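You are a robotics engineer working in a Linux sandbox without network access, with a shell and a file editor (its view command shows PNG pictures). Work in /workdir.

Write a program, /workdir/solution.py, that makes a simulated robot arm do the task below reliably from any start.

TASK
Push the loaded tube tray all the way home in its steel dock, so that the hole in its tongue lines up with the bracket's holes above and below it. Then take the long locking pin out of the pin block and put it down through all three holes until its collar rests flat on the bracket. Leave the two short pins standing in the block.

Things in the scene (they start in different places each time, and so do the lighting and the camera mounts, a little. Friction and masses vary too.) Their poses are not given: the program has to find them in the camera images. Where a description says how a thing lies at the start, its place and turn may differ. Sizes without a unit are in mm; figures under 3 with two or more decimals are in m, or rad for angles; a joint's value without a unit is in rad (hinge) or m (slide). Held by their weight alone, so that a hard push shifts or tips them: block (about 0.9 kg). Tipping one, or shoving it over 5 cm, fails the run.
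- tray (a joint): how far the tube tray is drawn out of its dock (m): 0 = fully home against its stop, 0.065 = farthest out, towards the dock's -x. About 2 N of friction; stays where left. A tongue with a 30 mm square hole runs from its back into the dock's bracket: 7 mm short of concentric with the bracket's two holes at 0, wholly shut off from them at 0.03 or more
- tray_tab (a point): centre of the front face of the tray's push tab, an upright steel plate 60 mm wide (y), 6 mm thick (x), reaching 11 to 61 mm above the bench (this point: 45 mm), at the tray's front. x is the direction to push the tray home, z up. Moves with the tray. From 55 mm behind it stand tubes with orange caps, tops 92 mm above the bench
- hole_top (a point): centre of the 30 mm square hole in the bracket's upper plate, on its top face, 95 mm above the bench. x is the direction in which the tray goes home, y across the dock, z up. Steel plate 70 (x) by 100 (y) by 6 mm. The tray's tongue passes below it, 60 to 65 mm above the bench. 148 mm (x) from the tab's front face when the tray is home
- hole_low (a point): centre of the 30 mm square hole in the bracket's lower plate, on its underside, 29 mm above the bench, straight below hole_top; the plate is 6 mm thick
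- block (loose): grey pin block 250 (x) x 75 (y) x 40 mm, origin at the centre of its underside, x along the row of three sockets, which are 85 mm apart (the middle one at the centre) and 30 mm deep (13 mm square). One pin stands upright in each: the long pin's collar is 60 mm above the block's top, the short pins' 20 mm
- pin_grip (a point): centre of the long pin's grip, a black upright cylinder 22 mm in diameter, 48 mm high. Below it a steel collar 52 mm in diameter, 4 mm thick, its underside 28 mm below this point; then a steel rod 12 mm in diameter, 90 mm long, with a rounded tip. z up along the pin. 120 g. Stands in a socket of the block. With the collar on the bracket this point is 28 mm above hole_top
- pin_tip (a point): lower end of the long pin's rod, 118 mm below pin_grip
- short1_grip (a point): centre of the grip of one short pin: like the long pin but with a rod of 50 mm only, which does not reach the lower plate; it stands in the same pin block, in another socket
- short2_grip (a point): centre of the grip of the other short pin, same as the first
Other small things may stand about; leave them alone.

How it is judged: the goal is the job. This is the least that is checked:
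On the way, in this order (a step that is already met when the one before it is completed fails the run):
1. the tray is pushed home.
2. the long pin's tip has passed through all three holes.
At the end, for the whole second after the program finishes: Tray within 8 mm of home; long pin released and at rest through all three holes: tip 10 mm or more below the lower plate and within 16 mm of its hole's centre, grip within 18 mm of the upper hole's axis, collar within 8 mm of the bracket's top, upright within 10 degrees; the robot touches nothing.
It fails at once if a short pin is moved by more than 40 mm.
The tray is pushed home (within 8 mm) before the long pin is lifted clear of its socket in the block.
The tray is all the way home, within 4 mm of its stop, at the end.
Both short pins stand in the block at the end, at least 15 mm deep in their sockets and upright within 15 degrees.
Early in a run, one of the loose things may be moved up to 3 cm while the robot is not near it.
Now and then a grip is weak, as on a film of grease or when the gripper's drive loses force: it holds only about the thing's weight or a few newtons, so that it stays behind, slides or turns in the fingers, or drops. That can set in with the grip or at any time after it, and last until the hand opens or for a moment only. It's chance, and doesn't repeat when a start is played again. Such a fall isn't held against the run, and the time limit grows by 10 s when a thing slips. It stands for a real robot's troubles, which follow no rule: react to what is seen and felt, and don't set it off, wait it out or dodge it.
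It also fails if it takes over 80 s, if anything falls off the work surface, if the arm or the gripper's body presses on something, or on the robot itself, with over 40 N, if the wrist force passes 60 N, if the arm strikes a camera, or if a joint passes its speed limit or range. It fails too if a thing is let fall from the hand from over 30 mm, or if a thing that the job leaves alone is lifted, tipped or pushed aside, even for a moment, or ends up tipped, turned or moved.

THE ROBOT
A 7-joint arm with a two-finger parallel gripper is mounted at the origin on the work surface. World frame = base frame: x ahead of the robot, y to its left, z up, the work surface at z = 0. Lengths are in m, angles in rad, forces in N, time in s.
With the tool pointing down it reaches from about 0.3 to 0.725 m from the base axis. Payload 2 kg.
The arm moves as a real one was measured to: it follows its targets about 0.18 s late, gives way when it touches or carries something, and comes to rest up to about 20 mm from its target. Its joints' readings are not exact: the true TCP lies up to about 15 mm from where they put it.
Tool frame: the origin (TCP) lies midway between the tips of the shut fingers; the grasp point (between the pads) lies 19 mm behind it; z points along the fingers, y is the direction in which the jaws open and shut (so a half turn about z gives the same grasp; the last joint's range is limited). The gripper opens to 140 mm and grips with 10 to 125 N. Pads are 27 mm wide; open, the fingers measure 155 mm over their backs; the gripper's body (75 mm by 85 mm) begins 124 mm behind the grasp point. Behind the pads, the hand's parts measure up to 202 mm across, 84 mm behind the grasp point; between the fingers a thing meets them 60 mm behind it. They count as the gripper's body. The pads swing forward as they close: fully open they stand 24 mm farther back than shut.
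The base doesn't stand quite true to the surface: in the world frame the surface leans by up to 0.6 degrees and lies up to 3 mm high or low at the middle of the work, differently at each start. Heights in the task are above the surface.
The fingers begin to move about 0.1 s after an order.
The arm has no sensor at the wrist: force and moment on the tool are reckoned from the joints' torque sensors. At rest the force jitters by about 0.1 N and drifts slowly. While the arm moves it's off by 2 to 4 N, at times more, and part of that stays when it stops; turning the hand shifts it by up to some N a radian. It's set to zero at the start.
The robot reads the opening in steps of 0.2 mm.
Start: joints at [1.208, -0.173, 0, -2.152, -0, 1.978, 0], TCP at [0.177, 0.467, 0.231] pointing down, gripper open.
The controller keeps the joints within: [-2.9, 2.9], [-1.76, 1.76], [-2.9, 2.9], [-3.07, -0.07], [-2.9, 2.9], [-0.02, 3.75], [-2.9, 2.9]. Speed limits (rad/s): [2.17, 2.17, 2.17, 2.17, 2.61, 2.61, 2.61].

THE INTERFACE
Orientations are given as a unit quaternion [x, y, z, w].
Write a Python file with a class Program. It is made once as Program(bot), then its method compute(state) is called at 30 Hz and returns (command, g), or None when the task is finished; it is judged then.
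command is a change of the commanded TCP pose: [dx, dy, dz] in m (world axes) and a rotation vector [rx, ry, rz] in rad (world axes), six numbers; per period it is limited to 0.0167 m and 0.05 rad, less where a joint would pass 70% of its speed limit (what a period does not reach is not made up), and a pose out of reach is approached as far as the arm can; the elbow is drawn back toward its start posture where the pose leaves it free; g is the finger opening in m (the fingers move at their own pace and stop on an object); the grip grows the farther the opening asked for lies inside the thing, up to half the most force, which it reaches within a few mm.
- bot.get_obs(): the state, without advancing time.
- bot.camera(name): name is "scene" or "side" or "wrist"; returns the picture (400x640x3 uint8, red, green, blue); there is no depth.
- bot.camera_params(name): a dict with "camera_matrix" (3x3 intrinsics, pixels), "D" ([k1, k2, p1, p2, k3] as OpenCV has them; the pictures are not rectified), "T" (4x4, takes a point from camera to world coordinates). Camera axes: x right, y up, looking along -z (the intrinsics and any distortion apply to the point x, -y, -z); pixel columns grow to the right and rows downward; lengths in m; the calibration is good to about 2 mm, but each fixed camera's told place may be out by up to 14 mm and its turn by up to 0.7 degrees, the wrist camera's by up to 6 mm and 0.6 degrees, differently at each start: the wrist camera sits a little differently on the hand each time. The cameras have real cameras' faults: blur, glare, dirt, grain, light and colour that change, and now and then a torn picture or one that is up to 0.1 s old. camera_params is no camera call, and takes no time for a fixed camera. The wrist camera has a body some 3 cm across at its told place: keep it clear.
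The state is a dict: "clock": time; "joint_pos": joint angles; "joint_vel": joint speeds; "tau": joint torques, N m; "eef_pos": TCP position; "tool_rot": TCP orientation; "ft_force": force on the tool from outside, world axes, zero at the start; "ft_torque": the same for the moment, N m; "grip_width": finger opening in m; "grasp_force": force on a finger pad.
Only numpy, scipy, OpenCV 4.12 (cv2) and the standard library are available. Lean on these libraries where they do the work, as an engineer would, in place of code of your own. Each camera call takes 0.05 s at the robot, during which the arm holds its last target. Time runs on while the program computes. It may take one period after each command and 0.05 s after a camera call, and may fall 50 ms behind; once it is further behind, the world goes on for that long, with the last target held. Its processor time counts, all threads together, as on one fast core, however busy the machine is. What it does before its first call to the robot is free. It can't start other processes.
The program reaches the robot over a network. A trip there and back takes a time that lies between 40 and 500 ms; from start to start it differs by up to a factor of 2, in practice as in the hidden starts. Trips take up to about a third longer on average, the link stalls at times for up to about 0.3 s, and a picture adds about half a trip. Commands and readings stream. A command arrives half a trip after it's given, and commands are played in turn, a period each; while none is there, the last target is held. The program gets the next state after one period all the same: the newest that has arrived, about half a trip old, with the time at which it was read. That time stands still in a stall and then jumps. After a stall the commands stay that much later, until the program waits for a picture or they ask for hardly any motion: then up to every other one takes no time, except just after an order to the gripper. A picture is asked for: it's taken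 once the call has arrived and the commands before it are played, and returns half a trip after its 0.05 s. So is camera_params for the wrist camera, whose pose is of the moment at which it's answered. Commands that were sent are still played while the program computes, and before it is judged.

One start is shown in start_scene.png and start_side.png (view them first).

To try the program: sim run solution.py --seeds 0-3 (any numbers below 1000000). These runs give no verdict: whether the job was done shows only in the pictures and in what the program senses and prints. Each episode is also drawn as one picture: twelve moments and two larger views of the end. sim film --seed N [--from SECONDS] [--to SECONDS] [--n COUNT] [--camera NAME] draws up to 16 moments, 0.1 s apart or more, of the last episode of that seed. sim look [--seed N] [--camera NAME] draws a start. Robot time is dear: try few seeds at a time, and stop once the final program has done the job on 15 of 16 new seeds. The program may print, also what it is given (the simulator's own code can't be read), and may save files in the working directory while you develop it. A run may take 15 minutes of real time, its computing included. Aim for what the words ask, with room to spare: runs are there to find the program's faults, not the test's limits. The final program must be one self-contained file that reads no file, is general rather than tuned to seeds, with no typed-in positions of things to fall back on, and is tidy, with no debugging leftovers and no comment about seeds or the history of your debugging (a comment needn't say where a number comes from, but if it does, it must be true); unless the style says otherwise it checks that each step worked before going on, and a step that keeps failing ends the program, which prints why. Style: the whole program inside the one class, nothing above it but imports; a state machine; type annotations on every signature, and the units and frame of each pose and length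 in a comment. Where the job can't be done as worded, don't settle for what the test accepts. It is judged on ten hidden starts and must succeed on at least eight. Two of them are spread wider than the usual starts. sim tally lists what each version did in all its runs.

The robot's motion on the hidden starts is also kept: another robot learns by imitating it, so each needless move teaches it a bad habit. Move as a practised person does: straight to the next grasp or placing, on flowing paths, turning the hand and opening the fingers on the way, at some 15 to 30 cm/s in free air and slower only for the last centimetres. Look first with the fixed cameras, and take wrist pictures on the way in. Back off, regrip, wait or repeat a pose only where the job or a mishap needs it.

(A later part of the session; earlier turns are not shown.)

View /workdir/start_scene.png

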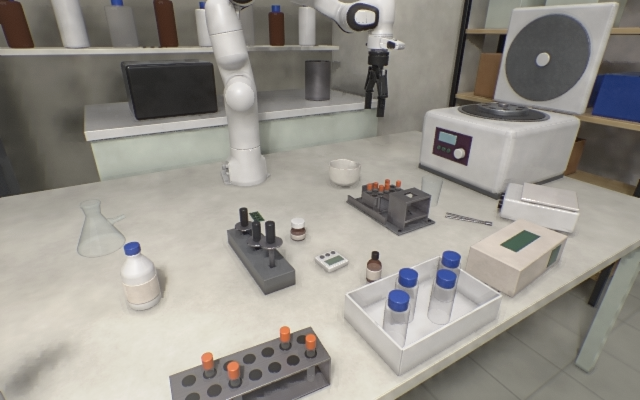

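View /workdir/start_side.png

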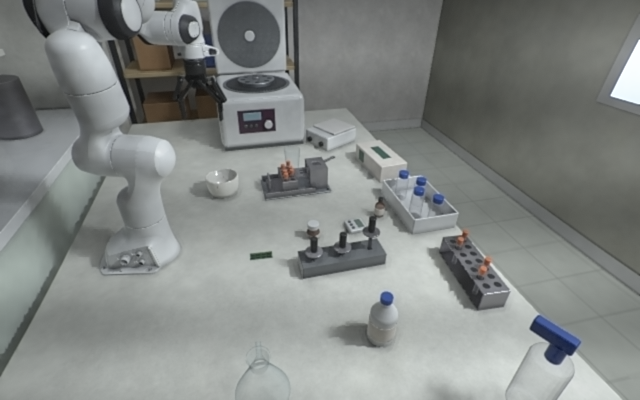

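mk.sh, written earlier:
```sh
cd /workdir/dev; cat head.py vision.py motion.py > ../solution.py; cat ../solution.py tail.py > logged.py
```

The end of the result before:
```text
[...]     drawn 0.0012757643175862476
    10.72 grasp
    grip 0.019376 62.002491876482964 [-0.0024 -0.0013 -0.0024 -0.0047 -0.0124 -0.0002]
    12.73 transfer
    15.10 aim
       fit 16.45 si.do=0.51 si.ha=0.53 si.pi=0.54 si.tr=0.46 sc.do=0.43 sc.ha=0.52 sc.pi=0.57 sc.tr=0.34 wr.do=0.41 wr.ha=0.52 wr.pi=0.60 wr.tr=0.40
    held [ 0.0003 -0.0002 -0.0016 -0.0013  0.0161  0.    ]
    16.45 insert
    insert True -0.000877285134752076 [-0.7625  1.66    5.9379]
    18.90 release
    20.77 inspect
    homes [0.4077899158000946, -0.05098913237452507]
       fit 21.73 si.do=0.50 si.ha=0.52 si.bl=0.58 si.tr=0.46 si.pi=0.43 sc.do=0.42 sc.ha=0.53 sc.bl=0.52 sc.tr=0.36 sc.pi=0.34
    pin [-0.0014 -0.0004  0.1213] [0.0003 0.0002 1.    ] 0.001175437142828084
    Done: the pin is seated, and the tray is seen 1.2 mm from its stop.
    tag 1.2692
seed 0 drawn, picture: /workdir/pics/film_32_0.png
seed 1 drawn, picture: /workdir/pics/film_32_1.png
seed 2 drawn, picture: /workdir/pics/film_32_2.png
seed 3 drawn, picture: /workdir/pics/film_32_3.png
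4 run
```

```bash
cd /workdir/dev; python3 show.py 1.2661
```

View /workdir/pics/film_32_1.png

View /workdir/pics/a.png

View /workdir/pics/b.png

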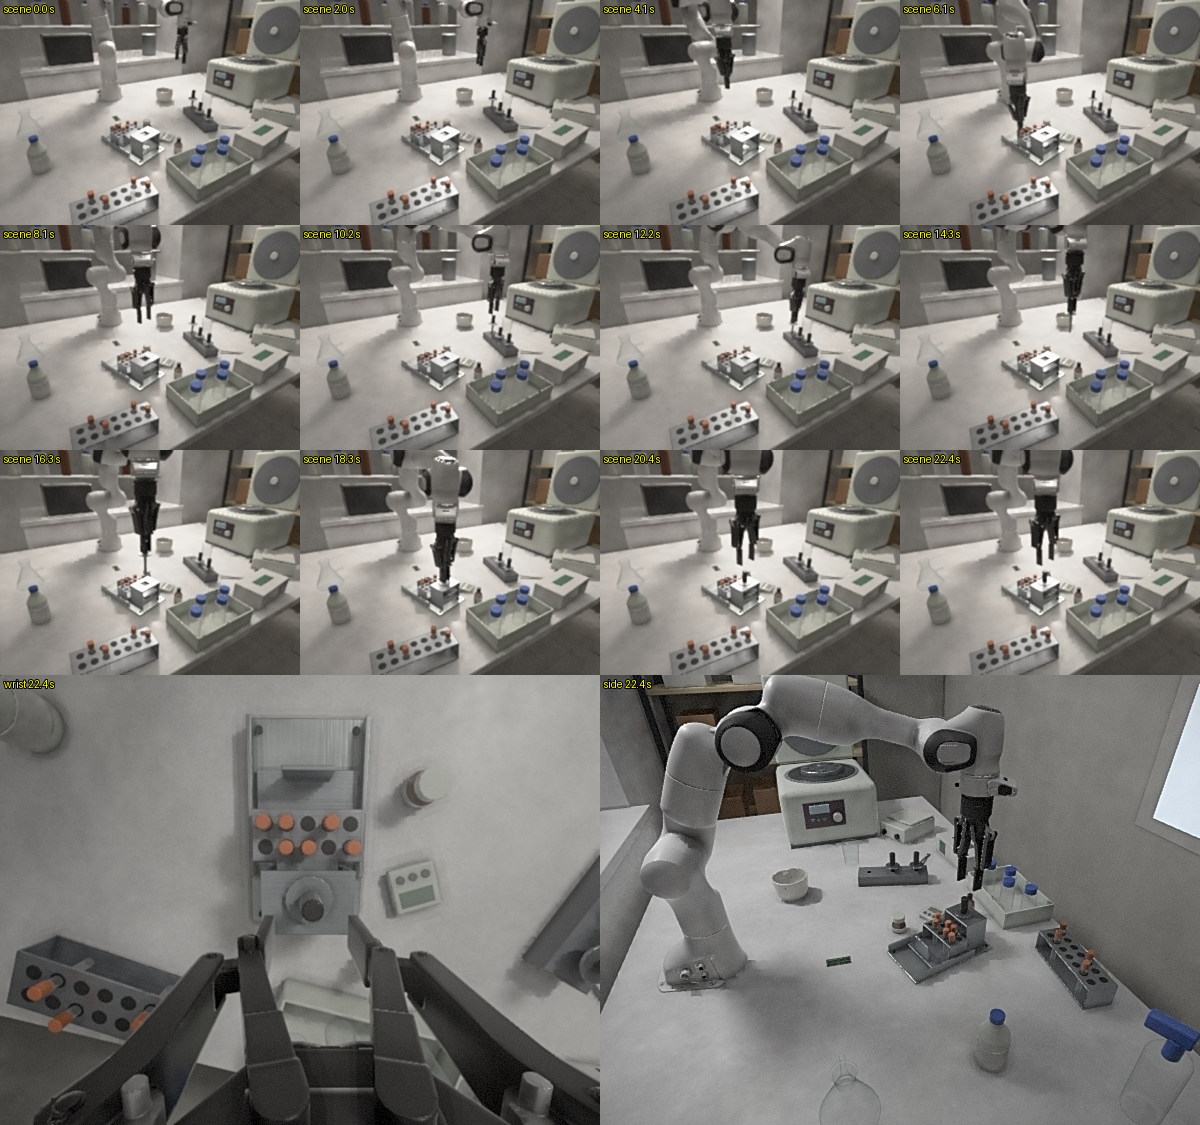

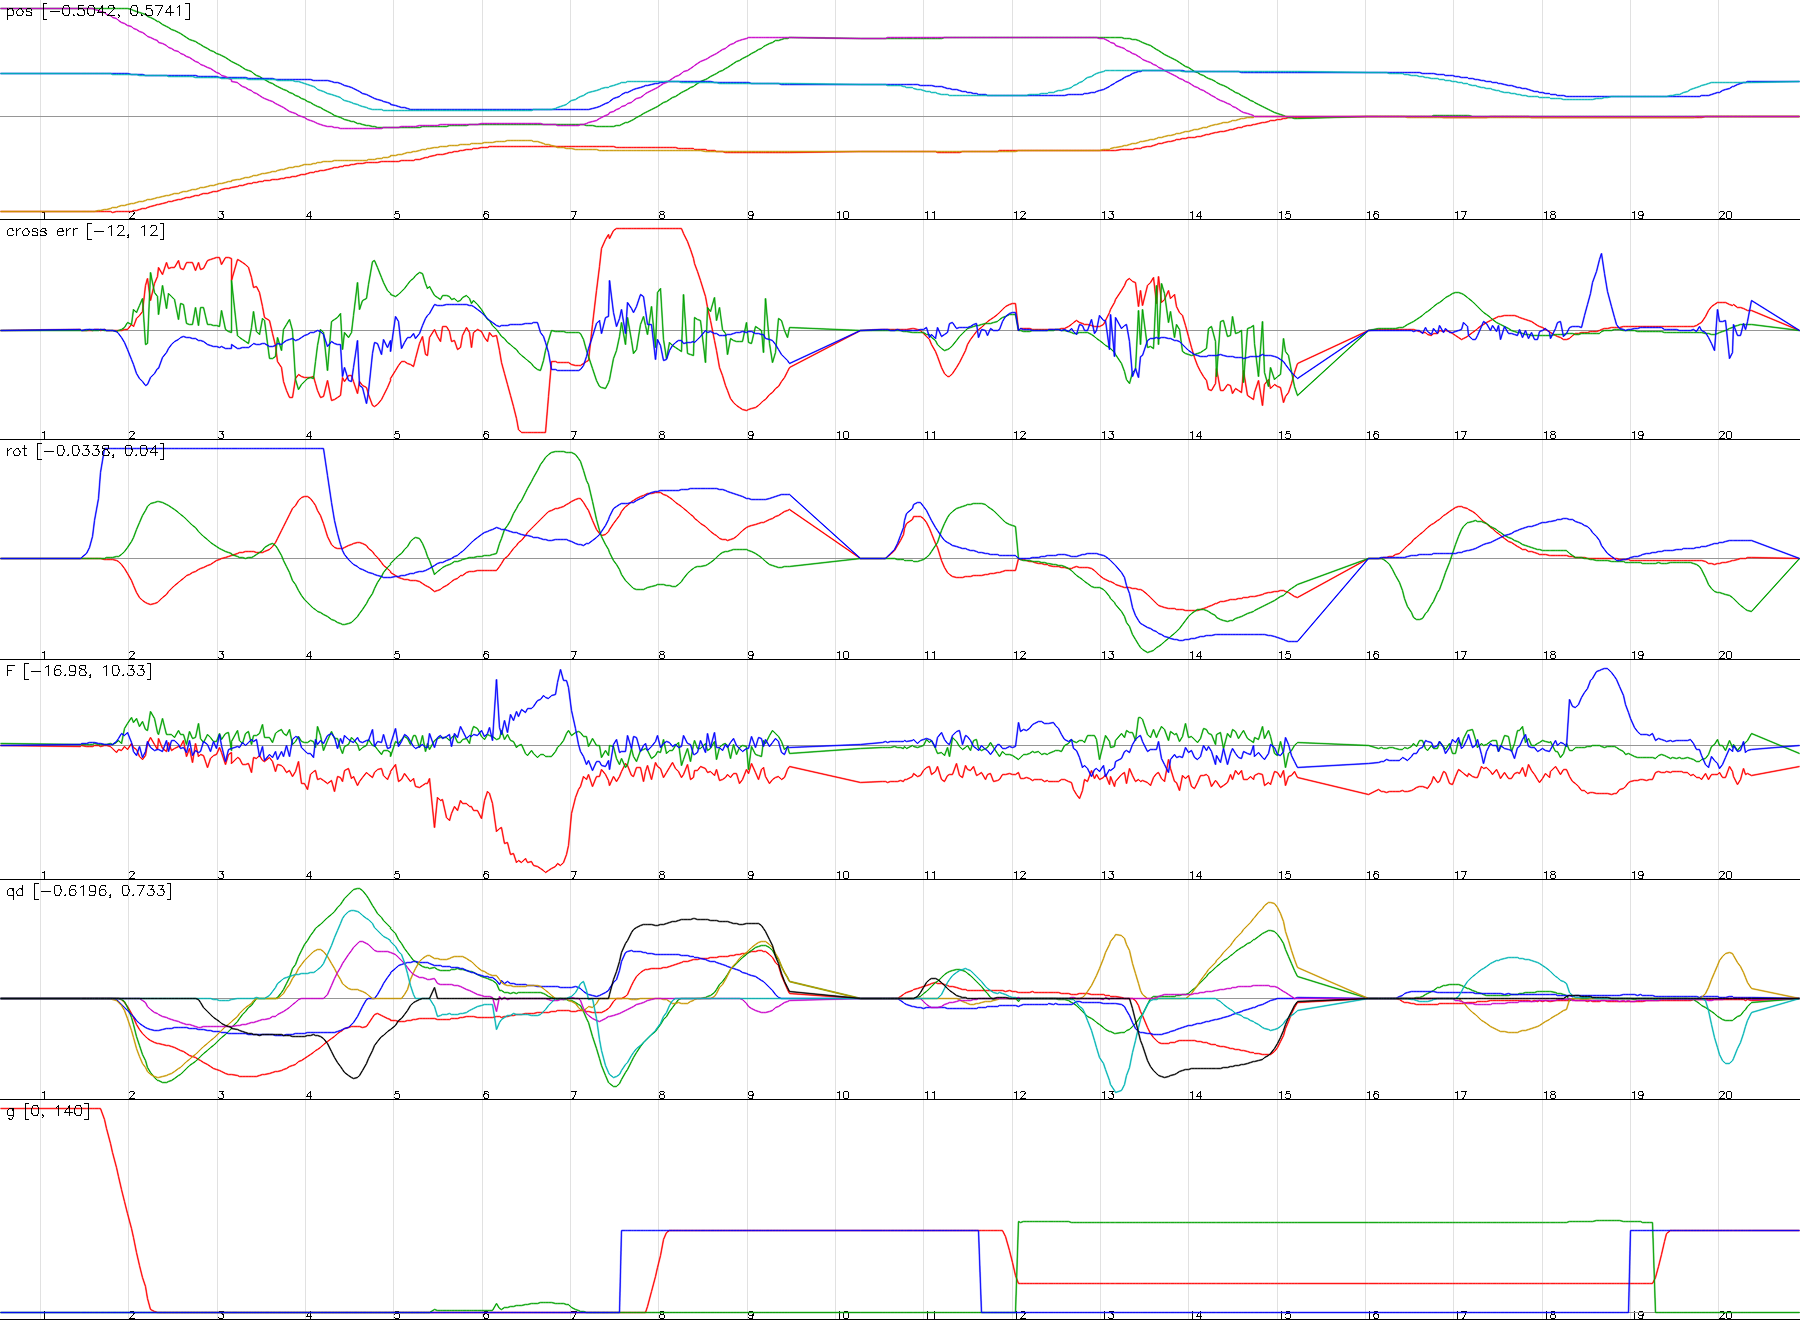

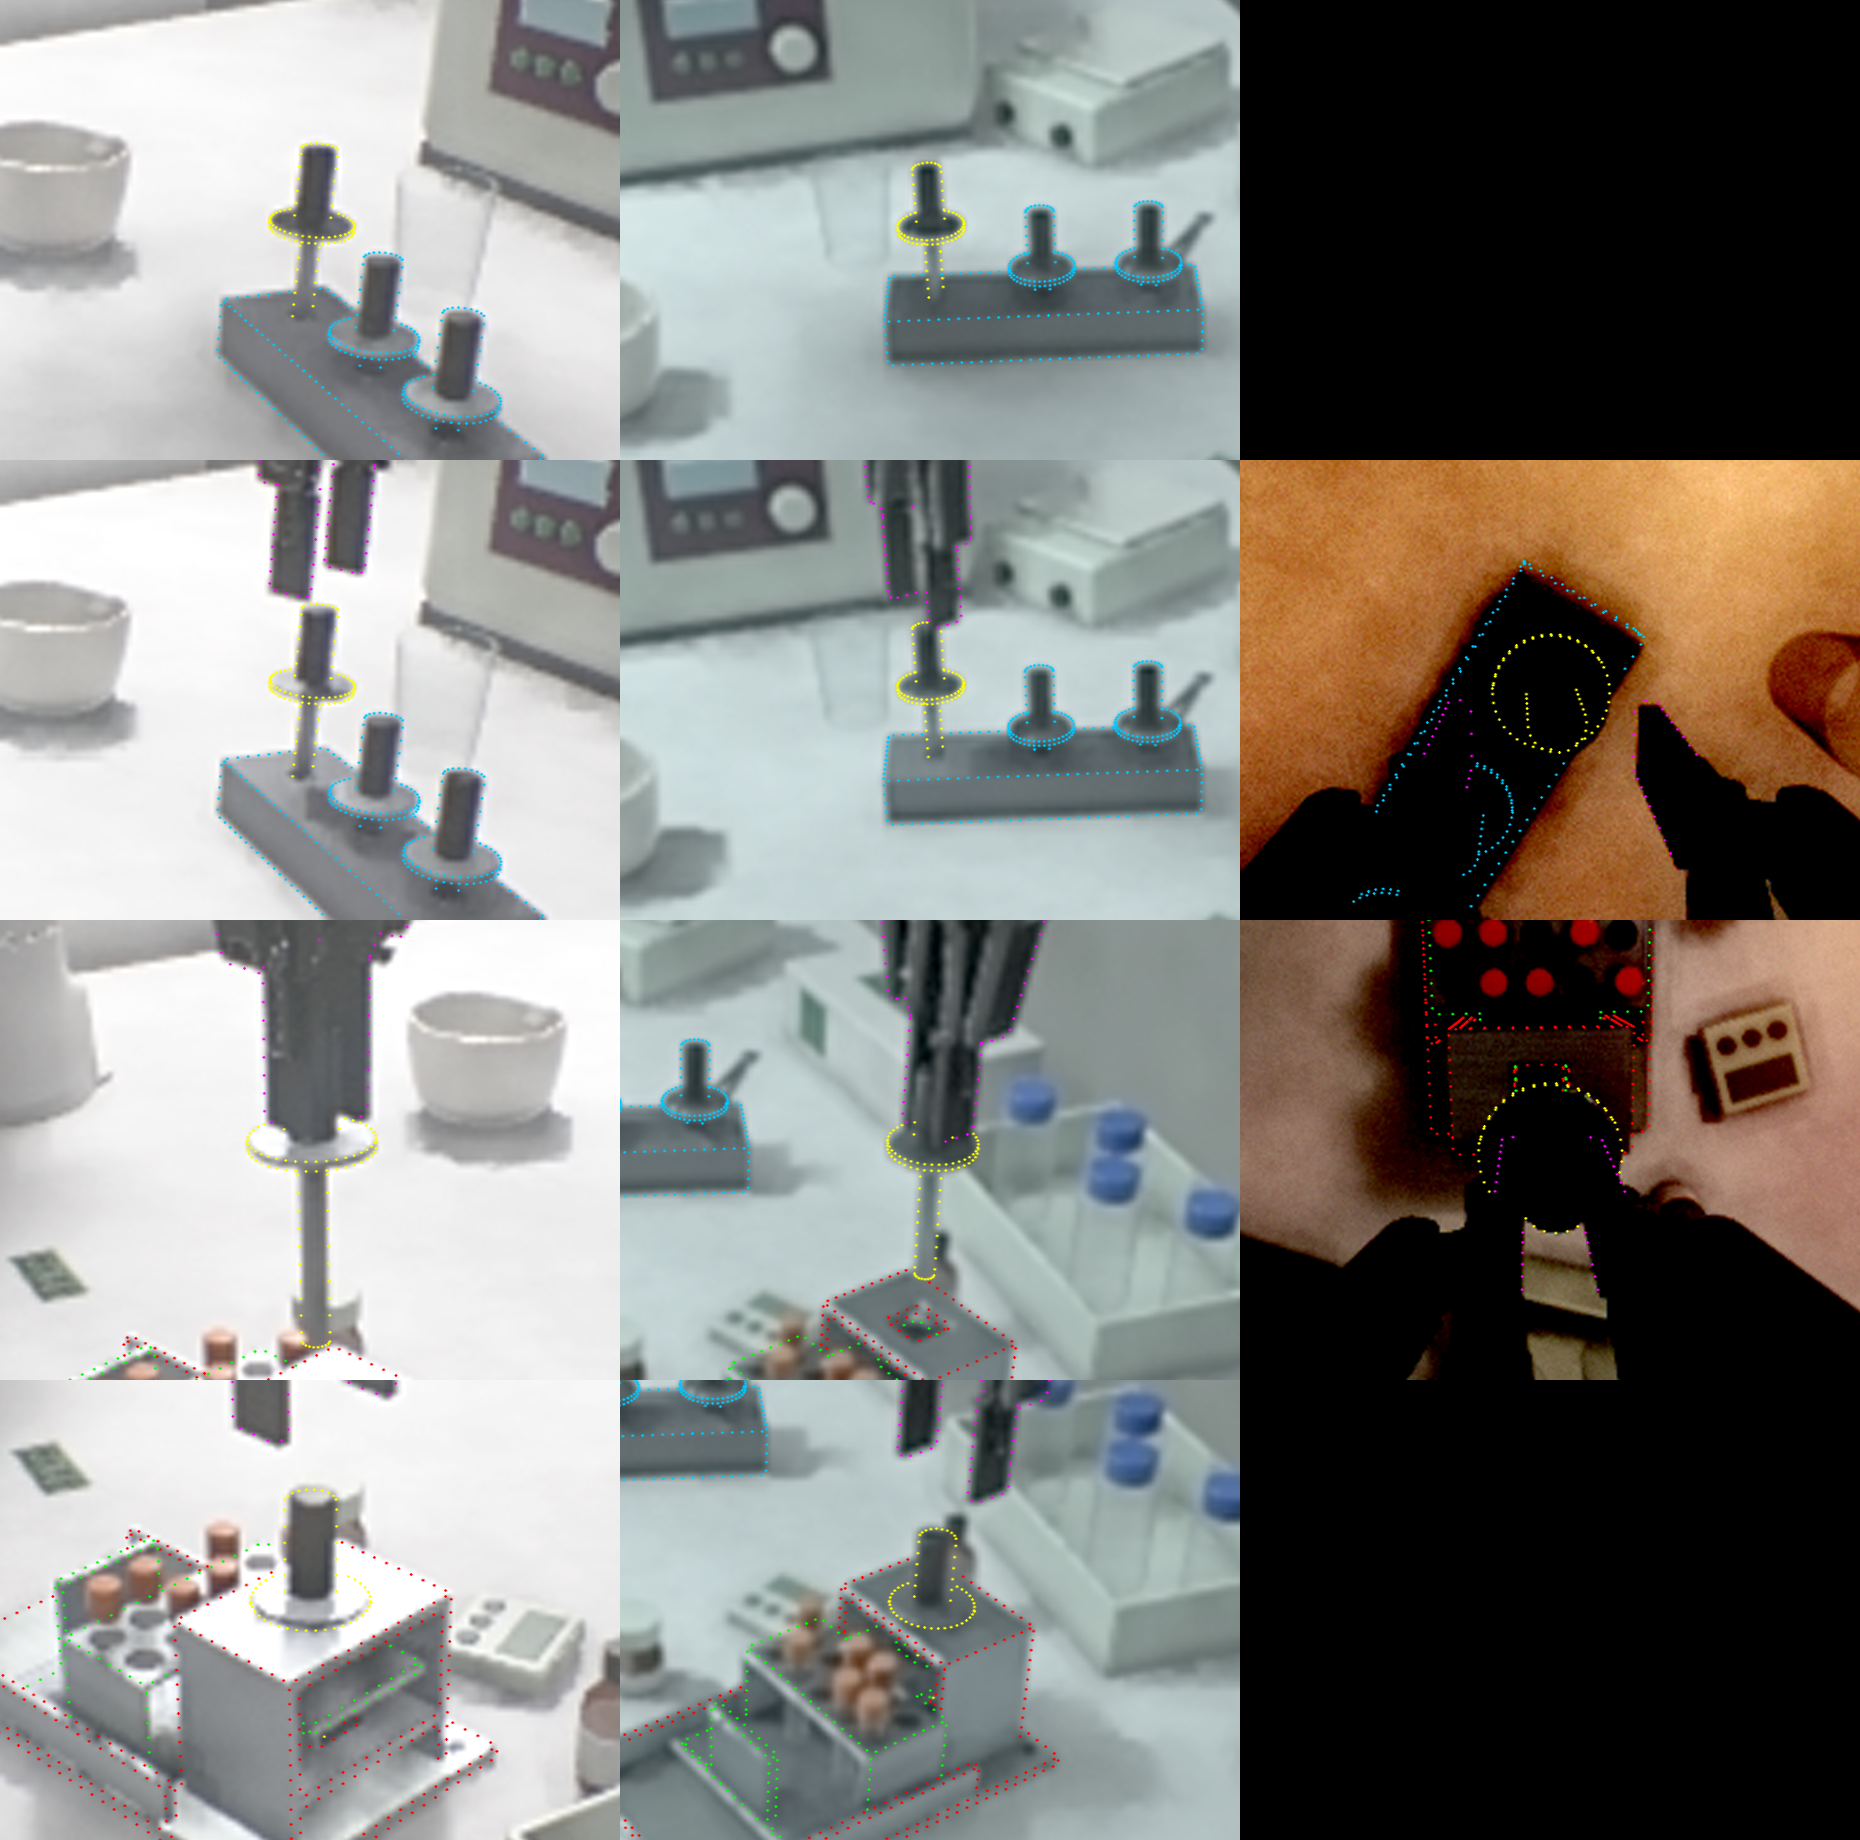

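```bash
cd /workdir/dev; cat > drop_tail.py <<'E'

_Q = Program
class Program(_Q):
    t0 = None; n = 0
    def transfer(s):
        if s.t0 is None: s.t0 = s.n
        return _Q.transfer(s)
    def compute(s, st):
        out = _Q.compute(s, st); s.n += 1
        if out is not None and s.t0 is not None and DROP <= (s.n - s.t0) / 30 < DROP + .25: out = (out[0], .027)
        return out
E
cat > drop.sh <<'E'
cd /workdir/dev; sh mk.sh; (cat logged.py; echo "DROP = $2"; cat drop_tail.py) > dropped.py; cd ..; sim run dev/dropped.py --seeds $1 | grep -v '^ *fit\|^1 run' | awk '/printed:/{s=1;next} /transfer/{s=0} !s'
E
sh drop.sh 4 0.3; sh drop.sh 5 1.6; sh drop.sh 6 1.0
```

```text
seed 4: ran (22.4 s, 1.24 s of it while the program computed)
  peaks (forces smoothed over 0.04 s; joint_speed as a share of its limit): {'wrist_N': 17.81, 'joint_speed': 0.35}
    12.03 transfer
    14.56 aim
    held [ 0.0051 -0.0001 -0.0099  0.0008 -0.0105  0.    ]
    15.89 insert
    insert True 0.001077153577667786 [-0.5102 -1.9281  5.187 ]
    18.18 release
    20.04 inspect
    homes [0.35682356357574463, 0.07465381920337677]
    pin [-0.0031 -0.001   0.1217] [-0.0005 -0.0022  1.    ] 0.000737562567244221
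    Done: the pin is seated, and the tray is seen 0.7 mm from its stop.
    tag 1.2741
seed 4 drawn, picture: /workdir/pics/film_33_4.png
seed 5: ran (21.22 s, 3.76 s of it while the program computed)
  peaks (forces smoothed over 0.04 s; joint_speed as a share of its limit): {'wrist_N': 15.46, 'joint_speed': 0.43}
    12.88 transfer
    15.0 s: the pin slipped out of the fingers
    15.03 recover
    15.03 inspect
    homes [0.1299677938222885, 0.016300946474075317]
       search ['pin'] 0.32
    fallen 0.3206135183572769
    pin [0.0176 0.1245 0.0388] [ 0.7574 -0.4066  0.5109] -0.0007876898657859233
    15.93 reach
    homes [0.10552510246634483, 0.018022620119154453]
       search ['pin'] 0.35
    fallen 0.35375773906707764
    drawn -0.00108784256333605
    18.9 s: the pin is not where it was
    18.94 reach
    Giving up: the pin lies where the arm cannot grasp it.
    tag 1.2660
seed 5 drawn, picture: /workdir/pics/film_34_5.png
seed 6: ran (25.22 s, 1.3 s of it while the program computed)
  peaks (forces smoothed over 0.04 s; joint_speed as a share of its limit): {'wrist_N': 13.76, 'joint_speed': 0.31}
    11.39 transfer
    13.6 s: the grip was weak and has been taken anew
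    13.64 transfer
    16.18 aim
    held [-0.0051  0.0005  0.0004  0.0032 -0.034   0.    ]
    17.89 insert
    insert True 0.0015736264594255894 [-2.2096 -0.6384  5.8948]
    20.39 release
    22.47 inspect
    homes [0.4212484359741211, 0.04604857973754406]
    pin [-0.      0.0026  0.122 ] [ 0.0012 -0.0017  1.    ] 0.0011367623611631128
    Done: the pin is seated, and the tray is seen 1.1 mm from its stop.
    tag 1.2631
seed 6 drawn, picture: /workdir/pics/film_35_6.png
```

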